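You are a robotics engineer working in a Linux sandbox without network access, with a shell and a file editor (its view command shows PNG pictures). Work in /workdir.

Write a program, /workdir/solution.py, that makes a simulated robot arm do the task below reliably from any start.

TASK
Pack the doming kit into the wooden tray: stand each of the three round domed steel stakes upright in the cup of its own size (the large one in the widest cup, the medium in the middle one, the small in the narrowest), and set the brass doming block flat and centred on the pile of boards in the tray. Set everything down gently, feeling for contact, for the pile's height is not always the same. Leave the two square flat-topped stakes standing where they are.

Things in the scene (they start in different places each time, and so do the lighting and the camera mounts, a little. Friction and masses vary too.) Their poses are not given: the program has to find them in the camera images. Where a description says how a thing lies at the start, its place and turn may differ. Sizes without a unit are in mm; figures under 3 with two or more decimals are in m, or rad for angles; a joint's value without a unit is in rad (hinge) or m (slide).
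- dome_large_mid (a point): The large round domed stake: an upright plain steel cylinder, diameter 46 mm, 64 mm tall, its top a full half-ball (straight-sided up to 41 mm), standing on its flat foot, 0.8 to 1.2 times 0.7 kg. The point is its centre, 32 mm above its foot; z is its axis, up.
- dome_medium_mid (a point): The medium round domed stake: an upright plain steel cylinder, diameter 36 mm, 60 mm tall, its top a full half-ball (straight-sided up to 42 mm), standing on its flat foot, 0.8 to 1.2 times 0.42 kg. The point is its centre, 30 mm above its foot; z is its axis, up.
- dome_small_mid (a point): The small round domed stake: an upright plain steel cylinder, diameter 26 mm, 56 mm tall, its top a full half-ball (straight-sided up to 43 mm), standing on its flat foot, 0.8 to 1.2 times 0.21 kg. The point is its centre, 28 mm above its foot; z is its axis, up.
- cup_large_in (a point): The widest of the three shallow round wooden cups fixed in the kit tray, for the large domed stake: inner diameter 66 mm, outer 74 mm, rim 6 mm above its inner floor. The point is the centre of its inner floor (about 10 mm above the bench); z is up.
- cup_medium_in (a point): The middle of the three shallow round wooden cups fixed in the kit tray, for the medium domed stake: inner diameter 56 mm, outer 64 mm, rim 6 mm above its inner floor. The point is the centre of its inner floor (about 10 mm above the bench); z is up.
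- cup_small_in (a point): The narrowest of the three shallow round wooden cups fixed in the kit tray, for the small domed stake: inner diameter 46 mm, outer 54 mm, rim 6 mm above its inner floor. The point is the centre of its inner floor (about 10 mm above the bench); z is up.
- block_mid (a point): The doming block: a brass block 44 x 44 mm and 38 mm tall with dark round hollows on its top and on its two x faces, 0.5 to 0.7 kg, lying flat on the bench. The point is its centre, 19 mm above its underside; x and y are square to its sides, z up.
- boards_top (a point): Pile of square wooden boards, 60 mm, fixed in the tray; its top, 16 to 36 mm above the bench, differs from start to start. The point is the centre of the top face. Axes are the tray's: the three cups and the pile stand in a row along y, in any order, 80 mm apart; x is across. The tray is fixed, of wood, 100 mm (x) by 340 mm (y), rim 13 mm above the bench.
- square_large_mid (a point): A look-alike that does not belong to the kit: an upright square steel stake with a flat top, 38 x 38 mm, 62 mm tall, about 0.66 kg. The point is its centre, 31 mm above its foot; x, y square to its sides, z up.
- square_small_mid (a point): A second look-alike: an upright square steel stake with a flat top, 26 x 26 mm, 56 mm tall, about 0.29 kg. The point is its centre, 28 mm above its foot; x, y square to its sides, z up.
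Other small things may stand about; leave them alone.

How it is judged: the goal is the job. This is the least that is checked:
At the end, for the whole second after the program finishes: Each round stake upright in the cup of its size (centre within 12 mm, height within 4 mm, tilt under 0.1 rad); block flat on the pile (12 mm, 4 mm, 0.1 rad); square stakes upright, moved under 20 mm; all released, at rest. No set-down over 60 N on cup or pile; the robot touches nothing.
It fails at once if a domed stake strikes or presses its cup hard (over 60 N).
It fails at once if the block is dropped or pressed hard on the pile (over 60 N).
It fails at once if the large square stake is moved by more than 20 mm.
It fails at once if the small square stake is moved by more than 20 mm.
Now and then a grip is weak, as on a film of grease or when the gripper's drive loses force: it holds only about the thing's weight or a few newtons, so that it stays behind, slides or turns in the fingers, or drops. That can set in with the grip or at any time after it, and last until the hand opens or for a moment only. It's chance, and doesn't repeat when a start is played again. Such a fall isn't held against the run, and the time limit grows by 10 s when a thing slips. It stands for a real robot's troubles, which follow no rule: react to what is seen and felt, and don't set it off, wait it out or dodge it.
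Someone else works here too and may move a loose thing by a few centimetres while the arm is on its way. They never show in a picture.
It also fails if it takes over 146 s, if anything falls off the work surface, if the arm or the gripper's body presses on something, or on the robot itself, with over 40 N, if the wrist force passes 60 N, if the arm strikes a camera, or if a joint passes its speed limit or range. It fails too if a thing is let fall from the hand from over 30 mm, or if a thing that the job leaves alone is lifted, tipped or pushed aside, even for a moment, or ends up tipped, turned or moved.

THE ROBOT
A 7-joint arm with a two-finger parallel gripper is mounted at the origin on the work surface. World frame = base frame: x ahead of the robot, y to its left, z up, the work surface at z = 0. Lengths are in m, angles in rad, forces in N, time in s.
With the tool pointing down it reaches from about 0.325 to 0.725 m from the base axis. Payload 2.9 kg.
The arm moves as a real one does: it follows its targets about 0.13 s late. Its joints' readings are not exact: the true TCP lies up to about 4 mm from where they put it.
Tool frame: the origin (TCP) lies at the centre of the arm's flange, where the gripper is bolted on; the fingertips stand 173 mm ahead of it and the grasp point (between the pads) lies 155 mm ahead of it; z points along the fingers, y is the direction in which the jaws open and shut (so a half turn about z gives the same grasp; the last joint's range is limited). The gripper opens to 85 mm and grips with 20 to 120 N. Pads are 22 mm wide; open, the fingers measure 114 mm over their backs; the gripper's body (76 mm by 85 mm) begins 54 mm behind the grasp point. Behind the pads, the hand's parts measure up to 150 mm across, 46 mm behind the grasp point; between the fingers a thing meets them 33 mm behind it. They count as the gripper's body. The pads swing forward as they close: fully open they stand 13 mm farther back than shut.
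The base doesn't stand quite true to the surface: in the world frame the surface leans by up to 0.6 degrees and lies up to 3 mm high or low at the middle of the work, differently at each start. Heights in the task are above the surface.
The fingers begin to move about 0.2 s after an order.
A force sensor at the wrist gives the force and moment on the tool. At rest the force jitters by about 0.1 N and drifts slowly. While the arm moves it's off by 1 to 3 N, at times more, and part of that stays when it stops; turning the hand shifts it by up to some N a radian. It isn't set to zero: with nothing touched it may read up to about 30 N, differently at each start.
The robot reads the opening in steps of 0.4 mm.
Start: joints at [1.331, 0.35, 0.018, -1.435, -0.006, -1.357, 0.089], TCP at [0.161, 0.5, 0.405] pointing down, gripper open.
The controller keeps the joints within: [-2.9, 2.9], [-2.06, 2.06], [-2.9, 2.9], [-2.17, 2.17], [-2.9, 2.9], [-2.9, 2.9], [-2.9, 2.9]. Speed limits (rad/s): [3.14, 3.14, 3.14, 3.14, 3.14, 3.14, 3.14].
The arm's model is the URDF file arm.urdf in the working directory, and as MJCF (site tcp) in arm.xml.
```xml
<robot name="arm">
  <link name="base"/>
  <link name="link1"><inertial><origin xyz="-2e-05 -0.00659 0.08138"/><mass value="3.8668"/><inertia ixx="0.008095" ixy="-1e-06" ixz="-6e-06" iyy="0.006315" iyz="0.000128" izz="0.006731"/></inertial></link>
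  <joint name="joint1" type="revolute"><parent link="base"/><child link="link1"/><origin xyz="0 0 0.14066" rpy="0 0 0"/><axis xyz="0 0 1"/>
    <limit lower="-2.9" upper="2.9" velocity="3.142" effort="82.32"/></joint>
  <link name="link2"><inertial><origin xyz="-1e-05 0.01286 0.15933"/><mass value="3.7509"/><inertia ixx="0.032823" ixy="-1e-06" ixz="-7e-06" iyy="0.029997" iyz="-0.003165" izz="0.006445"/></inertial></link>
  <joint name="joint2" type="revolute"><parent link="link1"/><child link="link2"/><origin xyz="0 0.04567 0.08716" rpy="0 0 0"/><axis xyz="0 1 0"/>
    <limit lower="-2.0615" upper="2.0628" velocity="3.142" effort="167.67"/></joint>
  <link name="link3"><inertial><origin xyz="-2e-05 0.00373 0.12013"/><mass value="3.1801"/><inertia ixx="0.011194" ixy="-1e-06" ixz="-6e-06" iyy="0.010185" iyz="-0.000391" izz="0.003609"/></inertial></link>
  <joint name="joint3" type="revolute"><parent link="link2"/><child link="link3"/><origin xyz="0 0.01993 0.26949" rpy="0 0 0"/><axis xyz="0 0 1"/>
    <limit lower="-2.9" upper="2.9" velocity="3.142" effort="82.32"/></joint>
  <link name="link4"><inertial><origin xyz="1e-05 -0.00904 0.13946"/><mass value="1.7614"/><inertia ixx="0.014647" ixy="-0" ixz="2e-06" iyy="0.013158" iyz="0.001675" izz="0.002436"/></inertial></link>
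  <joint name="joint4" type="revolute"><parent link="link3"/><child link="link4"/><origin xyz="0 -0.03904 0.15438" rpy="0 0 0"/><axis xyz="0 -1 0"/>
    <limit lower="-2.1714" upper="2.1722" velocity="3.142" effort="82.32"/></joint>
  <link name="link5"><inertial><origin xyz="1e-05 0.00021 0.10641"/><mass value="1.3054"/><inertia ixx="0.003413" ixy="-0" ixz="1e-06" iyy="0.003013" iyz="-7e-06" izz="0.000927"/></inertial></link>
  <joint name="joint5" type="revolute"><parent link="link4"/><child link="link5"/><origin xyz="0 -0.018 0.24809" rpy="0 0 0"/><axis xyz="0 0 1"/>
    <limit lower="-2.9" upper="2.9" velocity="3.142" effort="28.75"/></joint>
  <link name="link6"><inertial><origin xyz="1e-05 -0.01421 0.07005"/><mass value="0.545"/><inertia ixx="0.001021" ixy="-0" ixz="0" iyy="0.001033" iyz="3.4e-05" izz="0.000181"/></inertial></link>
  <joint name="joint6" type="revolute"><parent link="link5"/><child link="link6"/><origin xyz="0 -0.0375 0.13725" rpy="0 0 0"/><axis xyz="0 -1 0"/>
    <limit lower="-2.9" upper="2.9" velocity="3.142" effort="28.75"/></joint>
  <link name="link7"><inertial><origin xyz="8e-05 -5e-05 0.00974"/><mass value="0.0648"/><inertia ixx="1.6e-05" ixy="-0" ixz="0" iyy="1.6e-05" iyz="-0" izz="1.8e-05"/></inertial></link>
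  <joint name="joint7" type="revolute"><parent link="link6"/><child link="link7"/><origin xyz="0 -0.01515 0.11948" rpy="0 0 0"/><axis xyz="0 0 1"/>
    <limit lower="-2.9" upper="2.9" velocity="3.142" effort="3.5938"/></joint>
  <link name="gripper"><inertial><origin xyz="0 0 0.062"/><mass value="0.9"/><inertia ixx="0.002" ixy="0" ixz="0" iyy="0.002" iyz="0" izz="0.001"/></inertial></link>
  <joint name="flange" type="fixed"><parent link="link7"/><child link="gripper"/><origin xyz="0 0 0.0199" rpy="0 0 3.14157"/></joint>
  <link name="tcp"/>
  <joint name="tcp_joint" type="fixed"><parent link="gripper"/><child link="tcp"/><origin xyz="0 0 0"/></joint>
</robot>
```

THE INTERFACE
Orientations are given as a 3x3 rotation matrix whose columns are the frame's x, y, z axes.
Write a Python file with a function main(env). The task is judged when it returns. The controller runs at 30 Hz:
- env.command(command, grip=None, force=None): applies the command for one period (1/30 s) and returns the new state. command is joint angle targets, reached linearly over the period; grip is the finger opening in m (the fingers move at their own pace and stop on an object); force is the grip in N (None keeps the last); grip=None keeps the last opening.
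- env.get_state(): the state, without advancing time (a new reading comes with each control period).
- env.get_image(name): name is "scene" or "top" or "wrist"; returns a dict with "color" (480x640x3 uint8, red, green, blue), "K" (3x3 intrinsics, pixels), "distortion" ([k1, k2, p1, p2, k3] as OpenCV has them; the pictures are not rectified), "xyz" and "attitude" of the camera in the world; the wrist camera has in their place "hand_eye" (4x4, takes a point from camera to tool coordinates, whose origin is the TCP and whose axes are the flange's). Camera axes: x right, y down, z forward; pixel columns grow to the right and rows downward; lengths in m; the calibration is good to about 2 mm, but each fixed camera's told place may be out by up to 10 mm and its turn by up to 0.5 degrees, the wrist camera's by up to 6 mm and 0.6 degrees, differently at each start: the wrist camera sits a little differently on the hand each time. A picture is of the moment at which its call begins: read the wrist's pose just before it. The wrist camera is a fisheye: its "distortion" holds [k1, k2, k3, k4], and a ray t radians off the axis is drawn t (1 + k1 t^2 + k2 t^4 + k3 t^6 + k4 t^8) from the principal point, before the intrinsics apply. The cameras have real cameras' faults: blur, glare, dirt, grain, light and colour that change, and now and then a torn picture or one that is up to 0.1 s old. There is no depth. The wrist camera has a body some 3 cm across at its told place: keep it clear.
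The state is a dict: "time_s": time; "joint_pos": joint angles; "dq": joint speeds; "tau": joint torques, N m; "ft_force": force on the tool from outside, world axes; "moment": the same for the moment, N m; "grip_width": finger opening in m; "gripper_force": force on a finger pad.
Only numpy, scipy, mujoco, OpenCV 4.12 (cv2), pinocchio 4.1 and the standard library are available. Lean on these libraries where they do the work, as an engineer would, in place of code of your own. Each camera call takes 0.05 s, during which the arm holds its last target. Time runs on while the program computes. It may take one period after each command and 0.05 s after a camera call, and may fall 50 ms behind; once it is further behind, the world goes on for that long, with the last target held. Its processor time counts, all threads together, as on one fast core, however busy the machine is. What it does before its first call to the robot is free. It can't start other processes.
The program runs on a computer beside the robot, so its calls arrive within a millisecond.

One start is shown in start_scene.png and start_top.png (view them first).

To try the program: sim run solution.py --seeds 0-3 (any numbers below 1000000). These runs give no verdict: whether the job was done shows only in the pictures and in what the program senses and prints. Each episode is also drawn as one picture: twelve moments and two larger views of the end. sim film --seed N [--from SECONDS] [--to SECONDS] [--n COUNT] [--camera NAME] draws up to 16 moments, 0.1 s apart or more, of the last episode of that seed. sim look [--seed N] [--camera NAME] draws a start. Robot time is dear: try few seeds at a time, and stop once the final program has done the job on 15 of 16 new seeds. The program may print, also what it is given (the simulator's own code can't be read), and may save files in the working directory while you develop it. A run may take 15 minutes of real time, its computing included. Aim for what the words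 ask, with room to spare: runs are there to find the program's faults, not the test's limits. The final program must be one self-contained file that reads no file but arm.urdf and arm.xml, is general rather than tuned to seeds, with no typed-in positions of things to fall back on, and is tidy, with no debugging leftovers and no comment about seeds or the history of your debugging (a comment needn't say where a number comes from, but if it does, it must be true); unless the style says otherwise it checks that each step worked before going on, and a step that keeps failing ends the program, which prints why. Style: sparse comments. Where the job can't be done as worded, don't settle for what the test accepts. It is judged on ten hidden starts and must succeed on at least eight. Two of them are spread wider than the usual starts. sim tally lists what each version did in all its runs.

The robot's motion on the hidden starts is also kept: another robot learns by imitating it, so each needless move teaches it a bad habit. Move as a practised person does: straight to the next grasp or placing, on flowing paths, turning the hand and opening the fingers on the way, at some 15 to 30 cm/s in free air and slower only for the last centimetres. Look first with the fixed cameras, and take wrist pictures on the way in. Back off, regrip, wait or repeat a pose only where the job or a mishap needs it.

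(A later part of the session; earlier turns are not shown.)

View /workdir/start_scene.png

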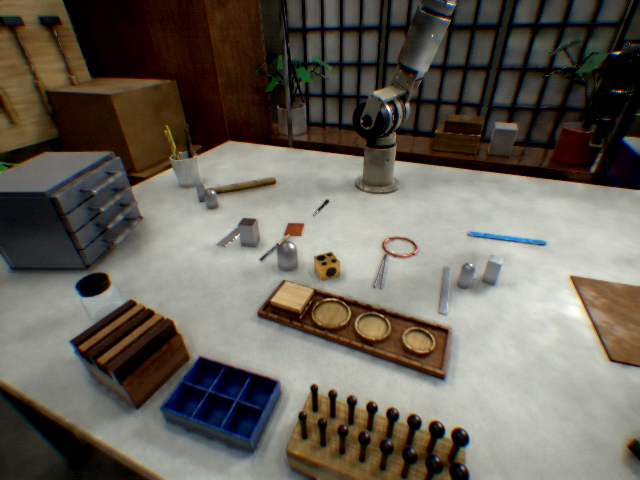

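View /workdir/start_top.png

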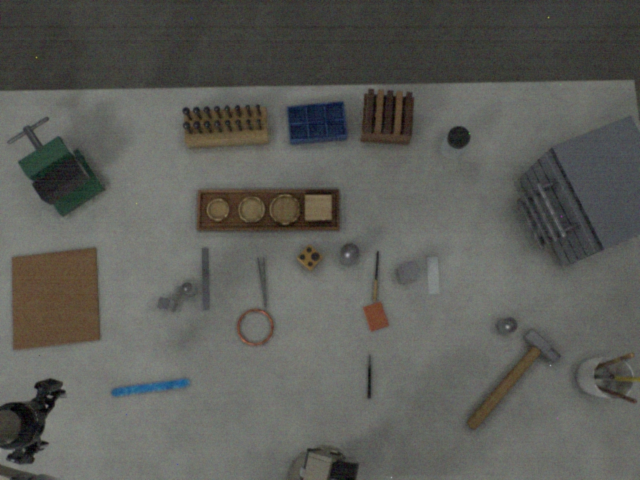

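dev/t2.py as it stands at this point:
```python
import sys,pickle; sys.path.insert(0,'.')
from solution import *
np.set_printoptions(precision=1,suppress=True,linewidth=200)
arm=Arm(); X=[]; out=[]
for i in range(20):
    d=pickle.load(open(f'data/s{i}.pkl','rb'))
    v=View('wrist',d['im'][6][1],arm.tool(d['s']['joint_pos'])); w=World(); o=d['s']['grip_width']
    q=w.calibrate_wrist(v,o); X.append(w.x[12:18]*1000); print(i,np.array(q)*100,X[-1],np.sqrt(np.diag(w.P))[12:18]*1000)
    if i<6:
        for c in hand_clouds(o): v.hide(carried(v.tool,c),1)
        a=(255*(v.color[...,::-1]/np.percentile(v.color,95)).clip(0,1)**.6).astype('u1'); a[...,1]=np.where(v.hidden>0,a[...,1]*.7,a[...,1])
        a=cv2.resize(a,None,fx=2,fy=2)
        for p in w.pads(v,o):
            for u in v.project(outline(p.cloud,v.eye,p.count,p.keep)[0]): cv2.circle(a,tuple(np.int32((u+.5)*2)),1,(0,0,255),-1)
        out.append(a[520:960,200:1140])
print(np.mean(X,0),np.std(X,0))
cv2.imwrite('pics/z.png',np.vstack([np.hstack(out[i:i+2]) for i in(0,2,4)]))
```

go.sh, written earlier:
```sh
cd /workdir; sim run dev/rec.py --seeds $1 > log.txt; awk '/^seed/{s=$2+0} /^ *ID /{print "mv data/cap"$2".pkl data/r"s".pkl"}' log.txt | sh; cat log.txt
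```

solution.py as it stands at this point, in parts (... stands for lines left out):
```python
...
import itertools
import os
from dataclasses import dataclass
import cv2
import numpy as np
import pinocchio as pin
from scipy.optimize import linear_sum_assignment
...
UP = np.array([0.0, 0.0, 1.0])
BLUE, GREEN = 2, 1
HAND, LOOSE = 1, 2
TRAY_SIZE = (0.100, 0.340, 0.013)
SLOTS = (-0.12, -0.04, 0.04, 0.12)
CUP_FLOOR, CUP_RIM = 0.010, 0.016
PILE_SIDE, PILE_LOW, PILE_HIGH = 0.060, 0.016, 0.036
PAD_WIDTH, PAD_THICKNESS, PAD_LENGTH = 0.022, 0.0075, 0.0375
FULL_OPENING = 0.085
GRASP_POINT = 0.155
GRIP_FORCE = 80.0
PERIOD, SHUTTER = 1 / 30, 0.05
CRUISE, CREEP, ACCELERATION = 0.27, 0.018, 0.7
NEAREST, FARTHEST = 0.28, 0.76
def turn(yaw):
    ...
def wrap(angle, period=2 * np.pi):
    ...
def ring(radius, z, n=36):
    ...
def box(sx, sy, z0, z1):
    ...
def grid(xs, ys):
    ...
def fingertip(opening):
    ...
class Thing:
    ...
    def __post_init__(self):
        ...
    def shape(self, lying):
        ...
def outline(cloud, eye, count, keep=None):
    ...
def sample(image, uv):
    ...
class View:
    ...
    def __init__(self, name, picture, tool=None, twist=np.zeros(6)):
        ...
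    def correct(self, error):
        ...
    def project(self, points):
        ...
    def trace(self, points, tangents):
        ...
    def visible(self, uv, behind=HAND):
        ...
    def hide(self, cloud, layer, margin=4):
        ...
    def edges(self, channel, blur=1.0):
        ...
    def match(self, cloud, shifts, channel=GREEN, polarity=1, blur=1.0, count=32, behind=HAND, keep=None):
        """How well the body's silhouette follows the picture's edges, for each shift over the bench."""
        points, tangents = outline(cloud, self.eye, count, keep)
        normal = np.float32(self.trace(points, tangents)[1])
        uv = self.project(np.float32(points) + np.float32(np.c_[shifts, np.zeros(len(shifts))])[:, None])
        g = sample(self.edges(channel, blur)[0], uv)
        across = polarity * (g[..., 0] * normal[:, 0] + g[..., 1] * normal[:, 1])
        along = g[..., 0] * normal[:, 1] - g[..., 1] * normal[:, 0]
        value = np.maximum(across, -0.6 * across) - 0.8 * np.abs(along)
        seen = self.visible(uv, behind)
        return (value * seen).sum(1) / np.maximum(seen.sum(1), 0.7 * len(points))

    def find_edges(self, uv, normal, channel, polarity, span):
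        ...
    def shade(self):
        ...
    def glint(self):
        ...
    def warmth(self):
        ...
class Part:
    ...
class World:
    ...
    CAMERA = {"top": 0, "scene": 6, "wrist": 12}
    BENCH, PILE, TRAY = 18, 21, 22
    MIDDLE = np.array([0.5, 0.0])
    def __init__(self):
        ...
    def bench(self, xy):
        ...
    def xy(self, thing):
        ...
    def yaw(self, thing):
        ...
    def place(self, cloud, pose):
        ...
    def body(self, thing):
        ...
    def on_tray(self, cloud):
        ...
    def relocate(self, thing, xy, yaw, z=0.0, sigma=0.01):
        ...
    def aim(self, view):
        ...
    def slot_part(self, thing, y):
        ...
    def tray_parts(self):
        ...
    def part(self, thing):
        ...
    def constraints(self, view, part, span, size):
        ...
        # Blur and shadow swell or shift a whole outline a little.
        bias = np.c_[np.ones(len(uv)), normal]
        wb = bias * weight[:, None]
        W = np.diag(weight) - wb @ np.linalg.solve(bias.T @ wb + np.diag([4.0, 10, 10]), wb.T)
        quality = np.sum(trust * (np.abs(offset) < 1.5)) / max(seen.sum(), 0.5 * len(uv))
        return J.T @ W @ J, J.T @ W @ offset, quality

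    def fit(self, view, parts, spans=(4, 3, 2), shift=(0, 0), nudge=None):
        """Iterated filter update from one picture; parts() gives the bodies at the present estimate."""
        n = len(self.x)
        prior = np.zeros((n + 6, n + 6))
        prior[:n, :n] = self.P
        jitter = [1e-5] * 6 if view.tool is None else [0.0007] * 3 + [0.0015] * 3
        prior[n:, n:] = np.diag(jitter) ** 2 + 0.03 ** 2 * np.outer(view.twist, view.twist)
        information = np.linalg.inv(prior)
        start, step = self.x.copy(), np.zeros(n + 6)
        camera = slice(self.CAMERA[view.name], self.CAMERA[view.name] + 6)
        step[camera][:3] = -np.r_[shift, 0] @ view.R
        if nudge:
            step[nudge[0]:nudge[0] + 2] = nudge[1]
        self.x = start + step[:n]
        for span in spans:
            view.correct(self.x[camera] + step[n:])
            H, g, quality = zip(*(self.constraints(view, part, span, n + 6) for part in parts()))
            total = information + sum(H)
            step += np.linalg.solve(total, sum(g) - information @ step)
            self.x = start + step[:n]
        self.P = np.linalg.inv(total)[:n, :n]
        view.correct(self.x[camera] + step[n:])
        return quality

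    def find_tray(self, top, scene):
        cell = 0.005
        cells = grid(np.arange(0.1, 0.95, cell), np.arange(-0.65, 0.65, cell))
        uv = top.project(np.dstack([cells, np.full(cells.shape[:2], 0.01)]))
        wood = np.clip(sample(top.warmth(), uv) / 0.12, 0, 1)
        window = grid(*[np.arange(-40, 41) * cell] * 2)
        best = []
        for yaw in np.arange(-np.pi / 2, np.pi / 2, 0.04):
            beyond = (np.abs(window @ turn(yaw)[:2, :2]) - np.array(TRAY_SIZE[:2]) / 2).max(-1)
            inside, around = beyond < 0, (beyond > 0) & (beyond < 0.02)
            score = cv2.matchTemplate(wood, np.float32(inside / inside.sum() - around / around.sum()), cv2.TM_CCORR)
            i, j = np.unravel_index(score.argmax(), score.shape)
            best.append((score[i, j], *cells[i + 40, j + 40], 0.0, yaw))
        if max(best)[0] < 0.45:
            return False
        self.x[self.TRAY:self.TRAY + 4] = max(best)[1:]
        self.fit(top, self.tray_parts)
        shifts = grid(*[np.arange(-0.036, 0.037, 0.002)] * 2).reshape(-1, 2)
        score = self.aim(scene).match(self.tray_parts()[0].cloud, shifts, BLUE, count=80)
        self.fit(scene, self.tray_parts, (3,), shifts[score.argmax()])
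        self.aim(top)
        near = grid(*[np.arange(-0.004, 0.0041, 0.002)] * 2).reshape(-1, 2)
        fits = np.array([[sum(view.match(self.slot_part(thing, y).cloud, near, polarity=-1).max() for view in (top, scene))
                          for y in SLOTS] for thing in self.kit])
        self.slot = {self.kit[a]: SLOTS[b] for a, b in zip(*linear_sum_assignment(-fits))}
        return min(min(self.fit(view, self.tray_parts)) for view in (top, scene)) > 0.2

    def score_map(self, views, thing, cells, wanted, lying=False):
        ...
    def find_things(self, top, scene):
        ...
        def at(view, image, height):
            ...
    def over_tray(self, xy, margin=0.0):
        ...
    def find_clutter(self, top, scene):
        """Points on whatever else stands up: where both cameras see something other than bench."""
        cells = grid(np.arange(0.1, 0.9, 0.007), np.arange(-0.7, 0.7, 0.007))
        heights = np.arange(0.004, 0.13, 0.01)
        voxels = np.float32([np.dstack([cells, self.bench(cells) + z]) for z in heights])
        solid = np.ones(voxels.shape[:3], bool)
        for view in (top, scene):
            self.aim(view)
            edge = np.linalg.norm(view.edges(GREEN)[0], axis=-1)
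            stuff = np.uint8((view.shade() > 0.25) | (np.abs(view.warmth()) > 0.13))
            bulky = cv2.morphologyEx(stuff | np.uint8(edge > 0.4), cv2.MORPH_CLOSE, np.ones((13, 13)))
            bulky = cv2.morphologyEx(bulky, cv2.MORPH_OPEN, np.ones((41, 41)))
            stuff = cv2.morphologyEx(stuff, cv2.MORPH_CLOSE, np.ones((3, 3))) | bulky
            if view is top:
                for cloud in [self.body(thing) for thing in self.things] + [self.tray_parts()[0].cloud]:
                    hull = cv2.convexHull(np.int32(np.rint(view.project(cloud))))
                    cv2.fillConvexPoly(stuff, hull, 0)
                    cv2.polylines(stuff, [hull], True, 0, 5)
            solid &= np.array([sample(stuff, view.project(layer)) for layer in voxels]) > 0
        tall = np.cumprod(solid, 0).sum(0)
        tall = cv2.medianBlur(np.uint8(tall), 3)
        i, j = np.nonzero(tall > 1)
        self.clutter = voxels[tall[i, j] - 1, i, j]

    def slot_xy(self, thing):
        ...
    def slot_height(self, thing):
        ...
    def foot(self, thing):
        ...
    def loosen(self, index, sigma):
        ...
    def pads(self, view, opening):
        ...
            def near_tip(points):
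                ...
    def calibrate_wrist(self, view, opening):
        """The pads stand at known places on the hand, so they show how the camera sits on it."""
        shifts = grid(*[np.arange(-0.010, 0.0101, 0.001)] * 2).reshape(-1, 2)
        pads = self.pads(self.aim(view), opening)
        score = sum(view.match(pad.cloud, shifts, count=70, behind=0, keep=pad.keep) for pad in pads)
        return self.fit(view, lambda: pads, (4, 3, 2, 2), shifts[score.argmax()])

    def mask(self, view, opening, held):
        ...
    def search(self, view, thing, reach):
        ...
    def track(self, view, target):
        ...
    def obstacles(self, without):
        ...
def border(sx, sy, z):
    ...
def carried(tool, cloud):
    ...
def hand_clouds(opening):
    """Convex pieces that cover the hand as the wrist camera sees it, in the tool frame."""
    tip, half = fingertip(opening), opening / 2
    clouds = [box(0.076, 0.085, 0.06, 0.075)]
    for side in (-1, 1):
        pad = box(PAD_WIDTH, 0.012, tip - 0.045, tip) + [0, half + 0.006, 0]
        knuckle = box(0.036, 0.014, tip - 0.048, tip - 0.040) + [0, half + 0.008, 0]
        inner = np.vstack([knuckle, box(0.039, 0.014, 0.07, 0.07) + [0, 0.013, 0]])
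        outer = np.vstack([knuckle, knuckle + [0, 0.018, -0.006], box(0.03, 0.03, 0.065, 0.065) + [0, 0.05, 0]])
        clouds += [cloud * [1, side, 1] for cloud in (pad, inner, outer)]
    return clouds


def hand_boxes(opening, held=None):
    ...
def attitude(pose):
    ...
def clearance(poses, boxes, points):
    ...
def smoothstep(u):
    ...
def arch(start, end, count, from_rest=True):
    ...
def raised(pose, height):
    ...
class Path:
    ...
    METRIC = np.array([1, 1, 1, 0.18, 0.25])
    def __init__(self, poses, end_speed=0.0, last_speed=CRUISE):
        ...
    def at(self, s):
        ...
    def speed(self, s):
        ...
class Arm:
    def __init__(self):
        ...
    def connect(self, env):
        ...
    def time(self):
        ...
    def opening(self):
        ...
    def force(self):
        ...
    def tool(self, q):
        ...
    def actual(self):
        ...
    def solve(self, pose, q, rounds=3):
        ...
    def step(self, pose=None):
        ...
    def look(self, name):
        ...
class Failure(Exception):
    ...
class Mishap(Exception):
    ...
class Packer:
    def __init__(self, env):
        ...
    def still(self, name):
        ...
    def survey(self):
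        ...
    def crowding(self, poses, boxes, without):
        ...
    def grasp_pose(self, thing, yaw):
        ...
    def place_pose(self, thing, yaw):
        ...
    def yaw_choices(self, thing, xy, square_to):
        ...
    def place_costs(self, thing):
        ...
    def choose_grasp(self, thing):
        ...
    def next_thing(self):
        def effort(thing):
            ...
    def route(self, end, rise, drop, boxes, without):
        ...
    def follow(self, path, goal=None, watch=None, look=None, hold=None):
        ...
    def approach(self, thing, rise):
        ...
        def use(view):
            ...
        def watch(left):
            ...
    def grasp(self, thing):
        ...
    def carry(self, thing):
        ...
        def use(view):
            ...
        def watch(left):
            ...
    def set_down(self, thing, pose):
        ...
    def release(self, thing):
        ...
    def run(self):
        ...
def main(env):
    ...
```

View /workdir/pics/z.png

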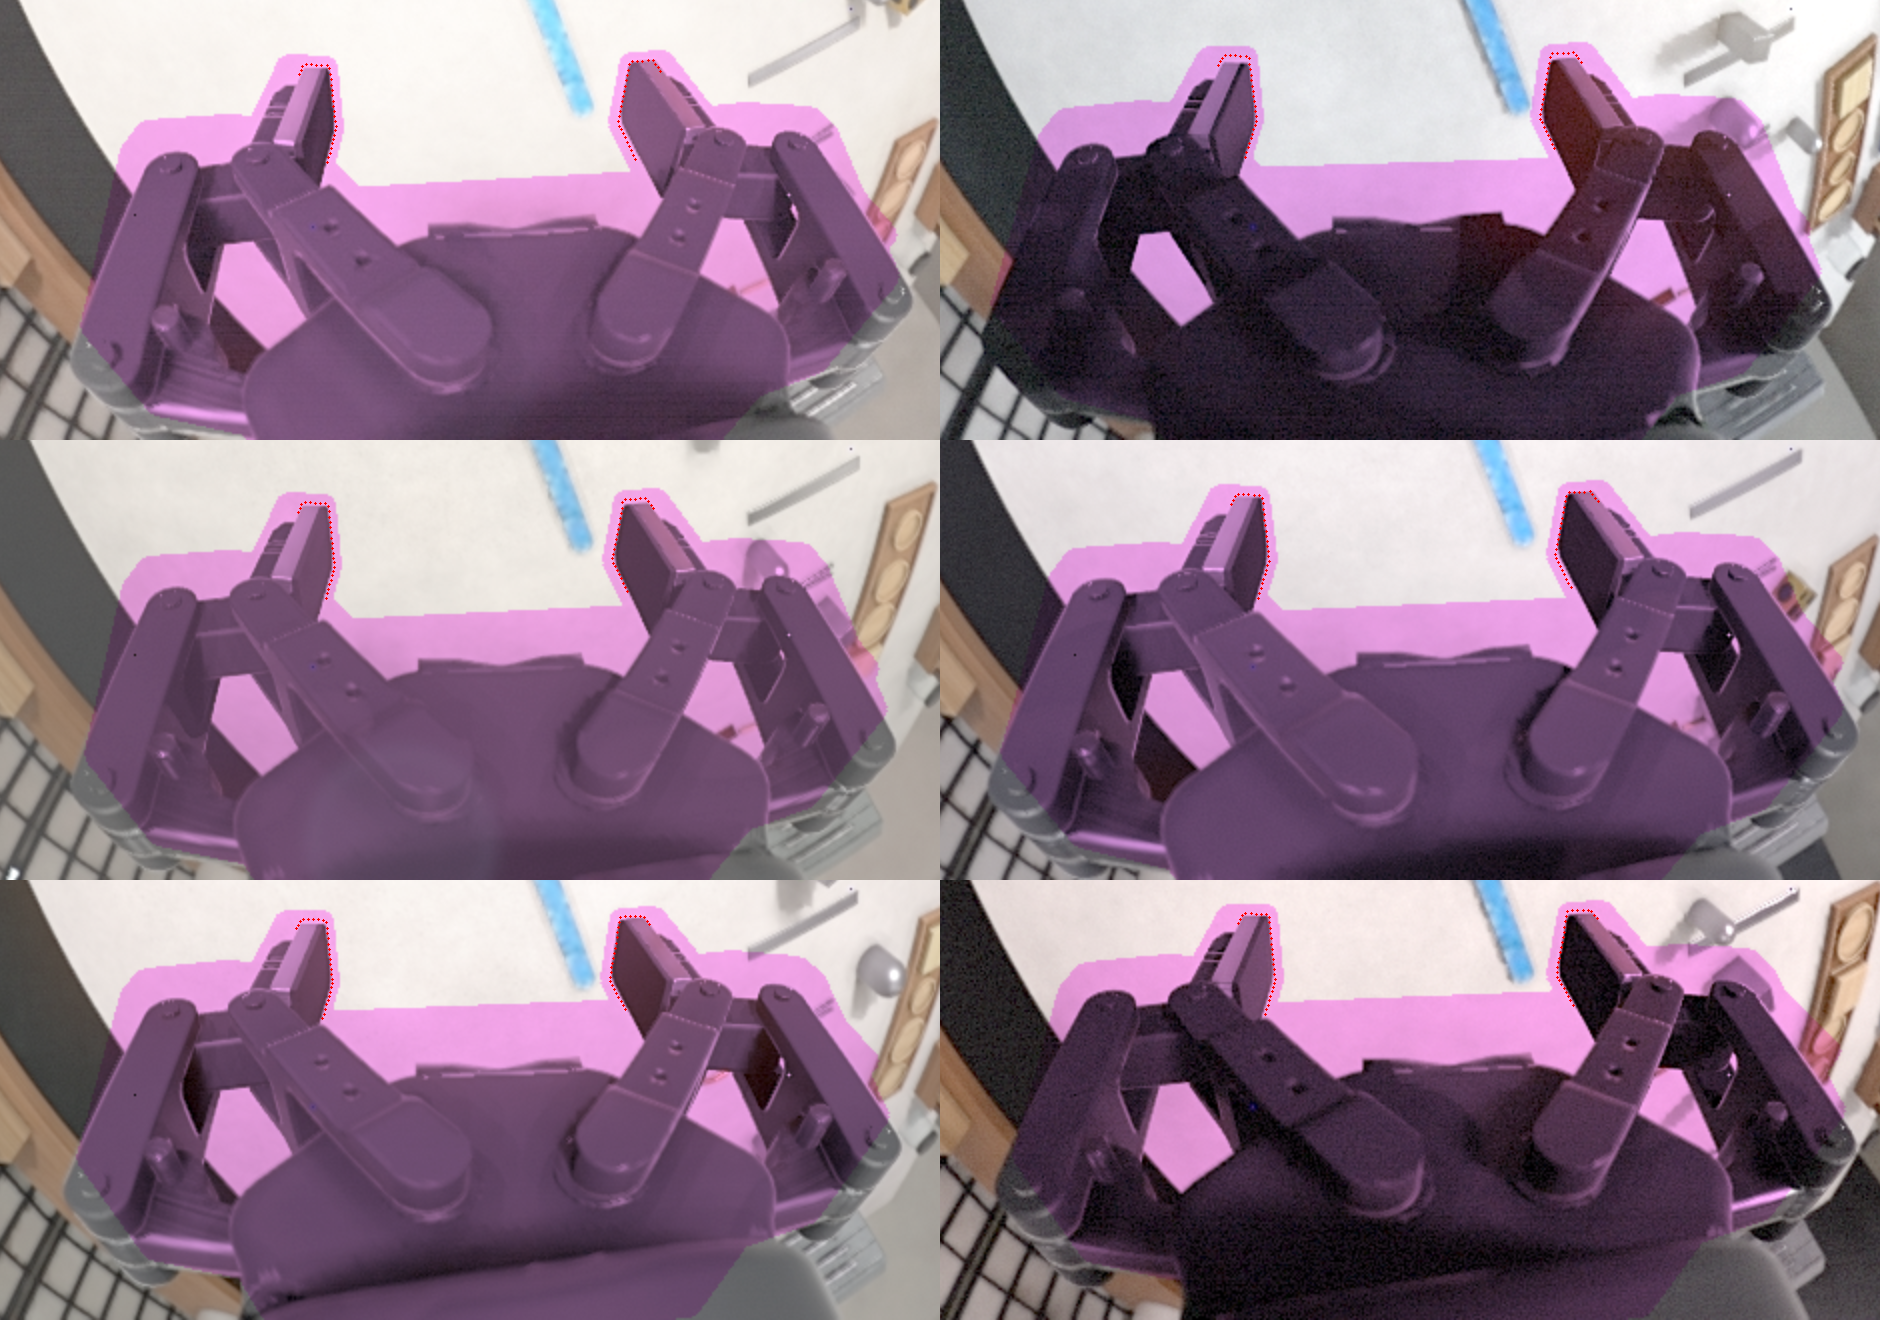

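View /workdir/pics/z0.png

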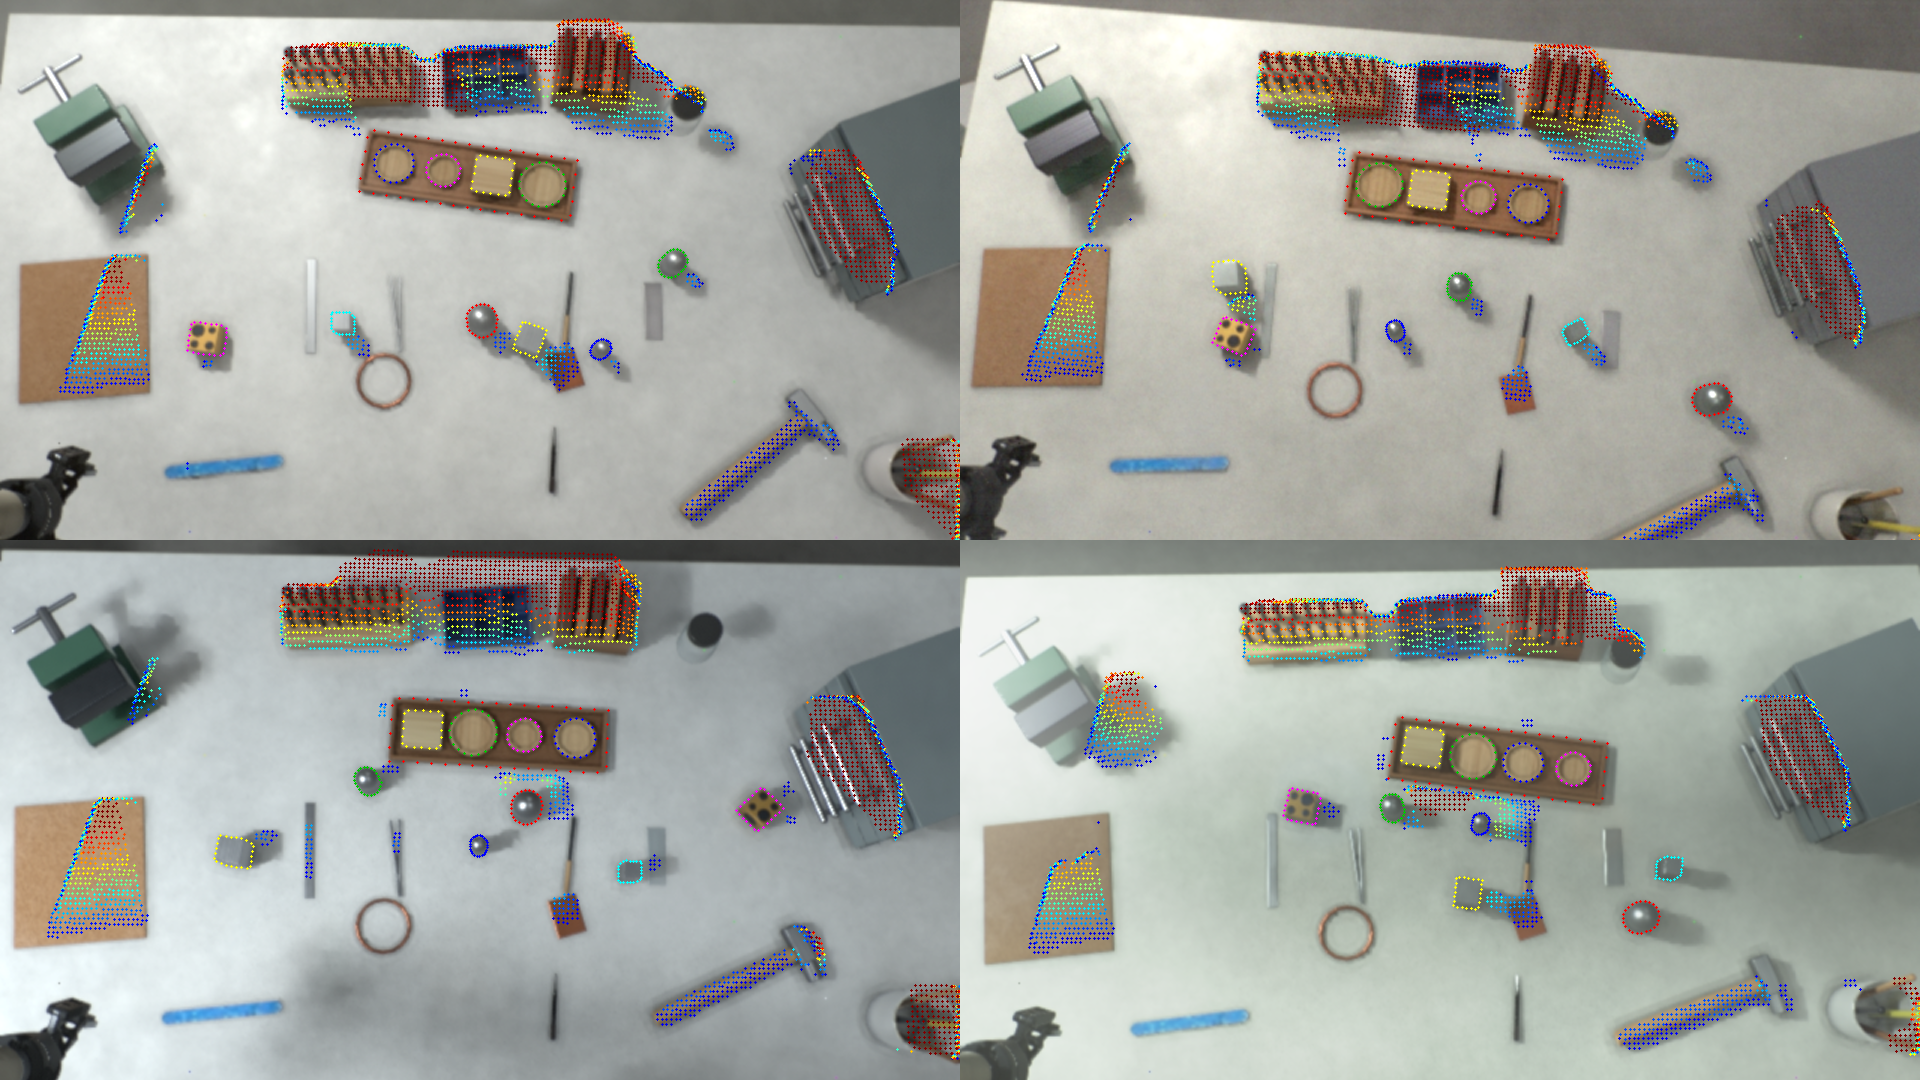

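```bash
cd /workdir; python - <<'E'
s=open('solution.py').read()
s=s.replace('''            bulky = cv2.morphologyEx(stuff | np.uint8(edge > 0.4), cv2.MORPH_CLOSE, np.ones((13, 13)))
            bulky = cv2.morphologyEx(bulky, cv2.MORPH_OPEN, np.ones((41, 41)))
''','''            bulky = cv2.morphologyEx(stuff | np.uint8(edge > 0.4), cv2.MORPH_CLOSE, np.ones((13, 13)))
            bulky &= cv2.blur(np.abs(view.warmth()), (9, 9)) < 0.2 - 0.08 * (view.warmth() > 0)
            bulky = cv2.morphologyEx(cv2.medianBlur(bulky, 9), cv2.MORPH_OPEN, np.ones((35, 35)))
''')
s=s.replace('''        score = sum(view.match(pad.cloud, shifts, count=70, behind=0, keep=pad.keep) for pad in pads)
        return self.fit(view, lambda: pads, (4, 3, 2, 2), shifts[score.argmax()])''','''        shifts = np.vstack([np.c_[shifts, np.full(len(shifts), z)] for z in np.arange(-0.006, 0.0061, 0.002)])
        score = sum(view.match(pad.cloud, shifts, count=70, behind=0, keep=pad.keep) for pad in pads)
        return self.fit(view, lambda: pads, (3, 3, 2, 2), shifts[score.argmax()])''')
s=s.replace("np.float32(np.c_[shifts, np.zeros(len(shifts))])[:, None]","np.float32(shifts @ np.eye(3)[:shifts.shape[1]])[:, None]")
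s=s.replace("shift=(0, 0), nudge","shift=np.zeros(3), nudge").replace("-np.r_[shift, 0] @ view.R","-shift @ view.R").replace("(3,), shifts[score.argmax()])","(3,), np.r_[shifts[score.argmax()], 0])")
s=s.replace("[box(0.076, 0.085, 0.06, 0.075)]","[box(0.076, 0.085, 0.03, 0.066)]").replace("box(0.036, 0.014, tip - 0.048, tip - 0.040)","box(0.034, 0.014, tip - 0.052, tip - 0.043)").replace("[0, 0.018, -0.006]","[0, 0.018, -0.009]").replace("box(0.03, 0.03, 0.065, 0.065) + [0, 0.05, 0]","box(0.03, 0.03, 0.05, 0.065) + [0, 0.05, 0]")
open('solution.py','w').write(s)
E
python dev/t2.py; time sh dev/go.sh 1
```

```text
0 [64.3 51.1] [-2.6 -4.3  0.8  2.3 -1.2 -2. ] [0.9 0.9 0.8 5.8 5.5 4.1]
1 [63.  61.7] [ 2.9 -2.8 -0.1  1.5  1.7  0.6] [0.9 0.9 0.7 5.8 5.5 4.4]
2 [76.7 63.2] [-1.7 -4.8 -2.4  2.  -0.2  1.3] [0.9 0.9 0.7 5.8 5.6 4.5]
3 [73.8 74.7] [-1.1 -1.6  2.3  1.4 -0.5  0.1] [0.9 0.9 0.7 5.8 5.6 4.5]
4 [61.7 71.9] [-0.9  1.7 -4.  -0.7  0.2  0.8] [0.9 0.9 0.8 5.8 5.5 4.2]
5 [72.9 77.6] [-2.3  3.2 -1.5 -0.9 -0.2  2.8] [0.9 0.9 0.7 5.8 5.7 4.2]
6 [75.2 48.3] [-2.6 -2.6  3.7  1.9 -1.4  0.1] [0.9 0.9 0.7 5.8 5.6 4.5]
7 [63.8 75.6] [ 0.6 -1.4  1.1  1.2  0.  -0.9] [0.9 0.9 0.7 5.8 5.6 4.5]
8 [63.9 61.6] [ 1.1 -2.4  0.4  1.3  0.3 -0.4] [0.9 0.9 0.7 5.8 5.6 4.6]
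9 [63.5 62.3] [-3.1 -0.8  1.   0.6 -1.3  0.5] [0.9 0.9 0.7 5.8 5.5 4.5]
10 [59.3 63.3] [ 2.7 -2.6 -3.7  0.8  2.7  2. ] [1.  0.9 0.8 5.8 5.4 4. ]
11 [64.9 63.8] [-2.6 -4.5 -3.4  1.8 -0.8  0.7] [1.  0.9 0.7 5.8 5.6 4.7]
12 [76.5 73.9] [-0.4 -0.2  3.6  0.9  0.1  1.7] [0.9 0.9 0.6 5.8 5.6 4.5]
13 [77.3 64.3] [-3.7 -2.2  2.2  1.5 -2.1 -0.1] [0.9 0.9 0.7 5.8 5.7 4.3]
14 [62.4 65.1] [-2.2 -3.2 -0.3  1.5 -0.4  0.6] [0.9 0.9 0.7 5.8 5.6 4.5]
15 [62.7 64.2] [ 4.2 -0.6  3.2  1.   2.   0.3] [0.9 0.9 0.7 5.8 5.6 4.6]
16 [64.1 64.8] [ 0.  -4.3  1.6  2.3  0.2  0.6] [0.9 0.9 0.7 5.8 5.6 4.6]
17 [57.6 62.2] [0.1 1.2 4.3 0.4 0.4 2.6] [0.9 0.8 0.6 5.8 5.6 4.2]
18 [76.4 58.9] [-1.7 -5.2  2.3  2.9  0.1  3. ] [0.9 0.9 0.7 5.8 5.6 4.5]
19 [60.4 73. ] [ 1.9 -2.7 -0.7  1.4  1.8  2. ] [0.9 0.9 0.6 5.8 5.6 4.3]
[-0.6 -2.   0.5  1.3  0.1  0.8] [2.2 2.2 2.5 0.9 1.2 1.2]
seed 1: ran (7.23 s, 0.72 s of it while the program computed)
  peaks (forces smoothed over 0.04 s; joint_speed as a share of its limit): {'wrist_N': 9.93, 'joint_speed': 0.28}
  printed:
    pads (np.float64(0.6298095434231124), np.float64(0.6179562678359076)) [ 0.0029 -0.0028 -0.0001  0.0015  0.0018  0.0006]
      2.42 score 0.52 [-0.003  0.   ] False [0.61 0.56 0.62] [431.5 205.3  -1.1] [367. 279. 212.]
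      2.70 score 0.58 [0. 0.] False [0.6  0.18 0.58] [431.5 205.6  -1.5] [412. 227. 176.]
      2.98 score 0.56 [0. 0.] False [0.59 0.53 0.59] [431.7 204.9  -2. ] [435. 202. 110.]
    grasp medium stake 3.9833 0.033659999999999995 80.11429427191615
    Stopped: the medium stake slipped out of the fingers
    ID 500866600
seed 1 drawn, picture: /workdir/pics/film_21_1.png
1 run

real	1m9.040s
user	0m0.067s
sys	0m0.014s
```

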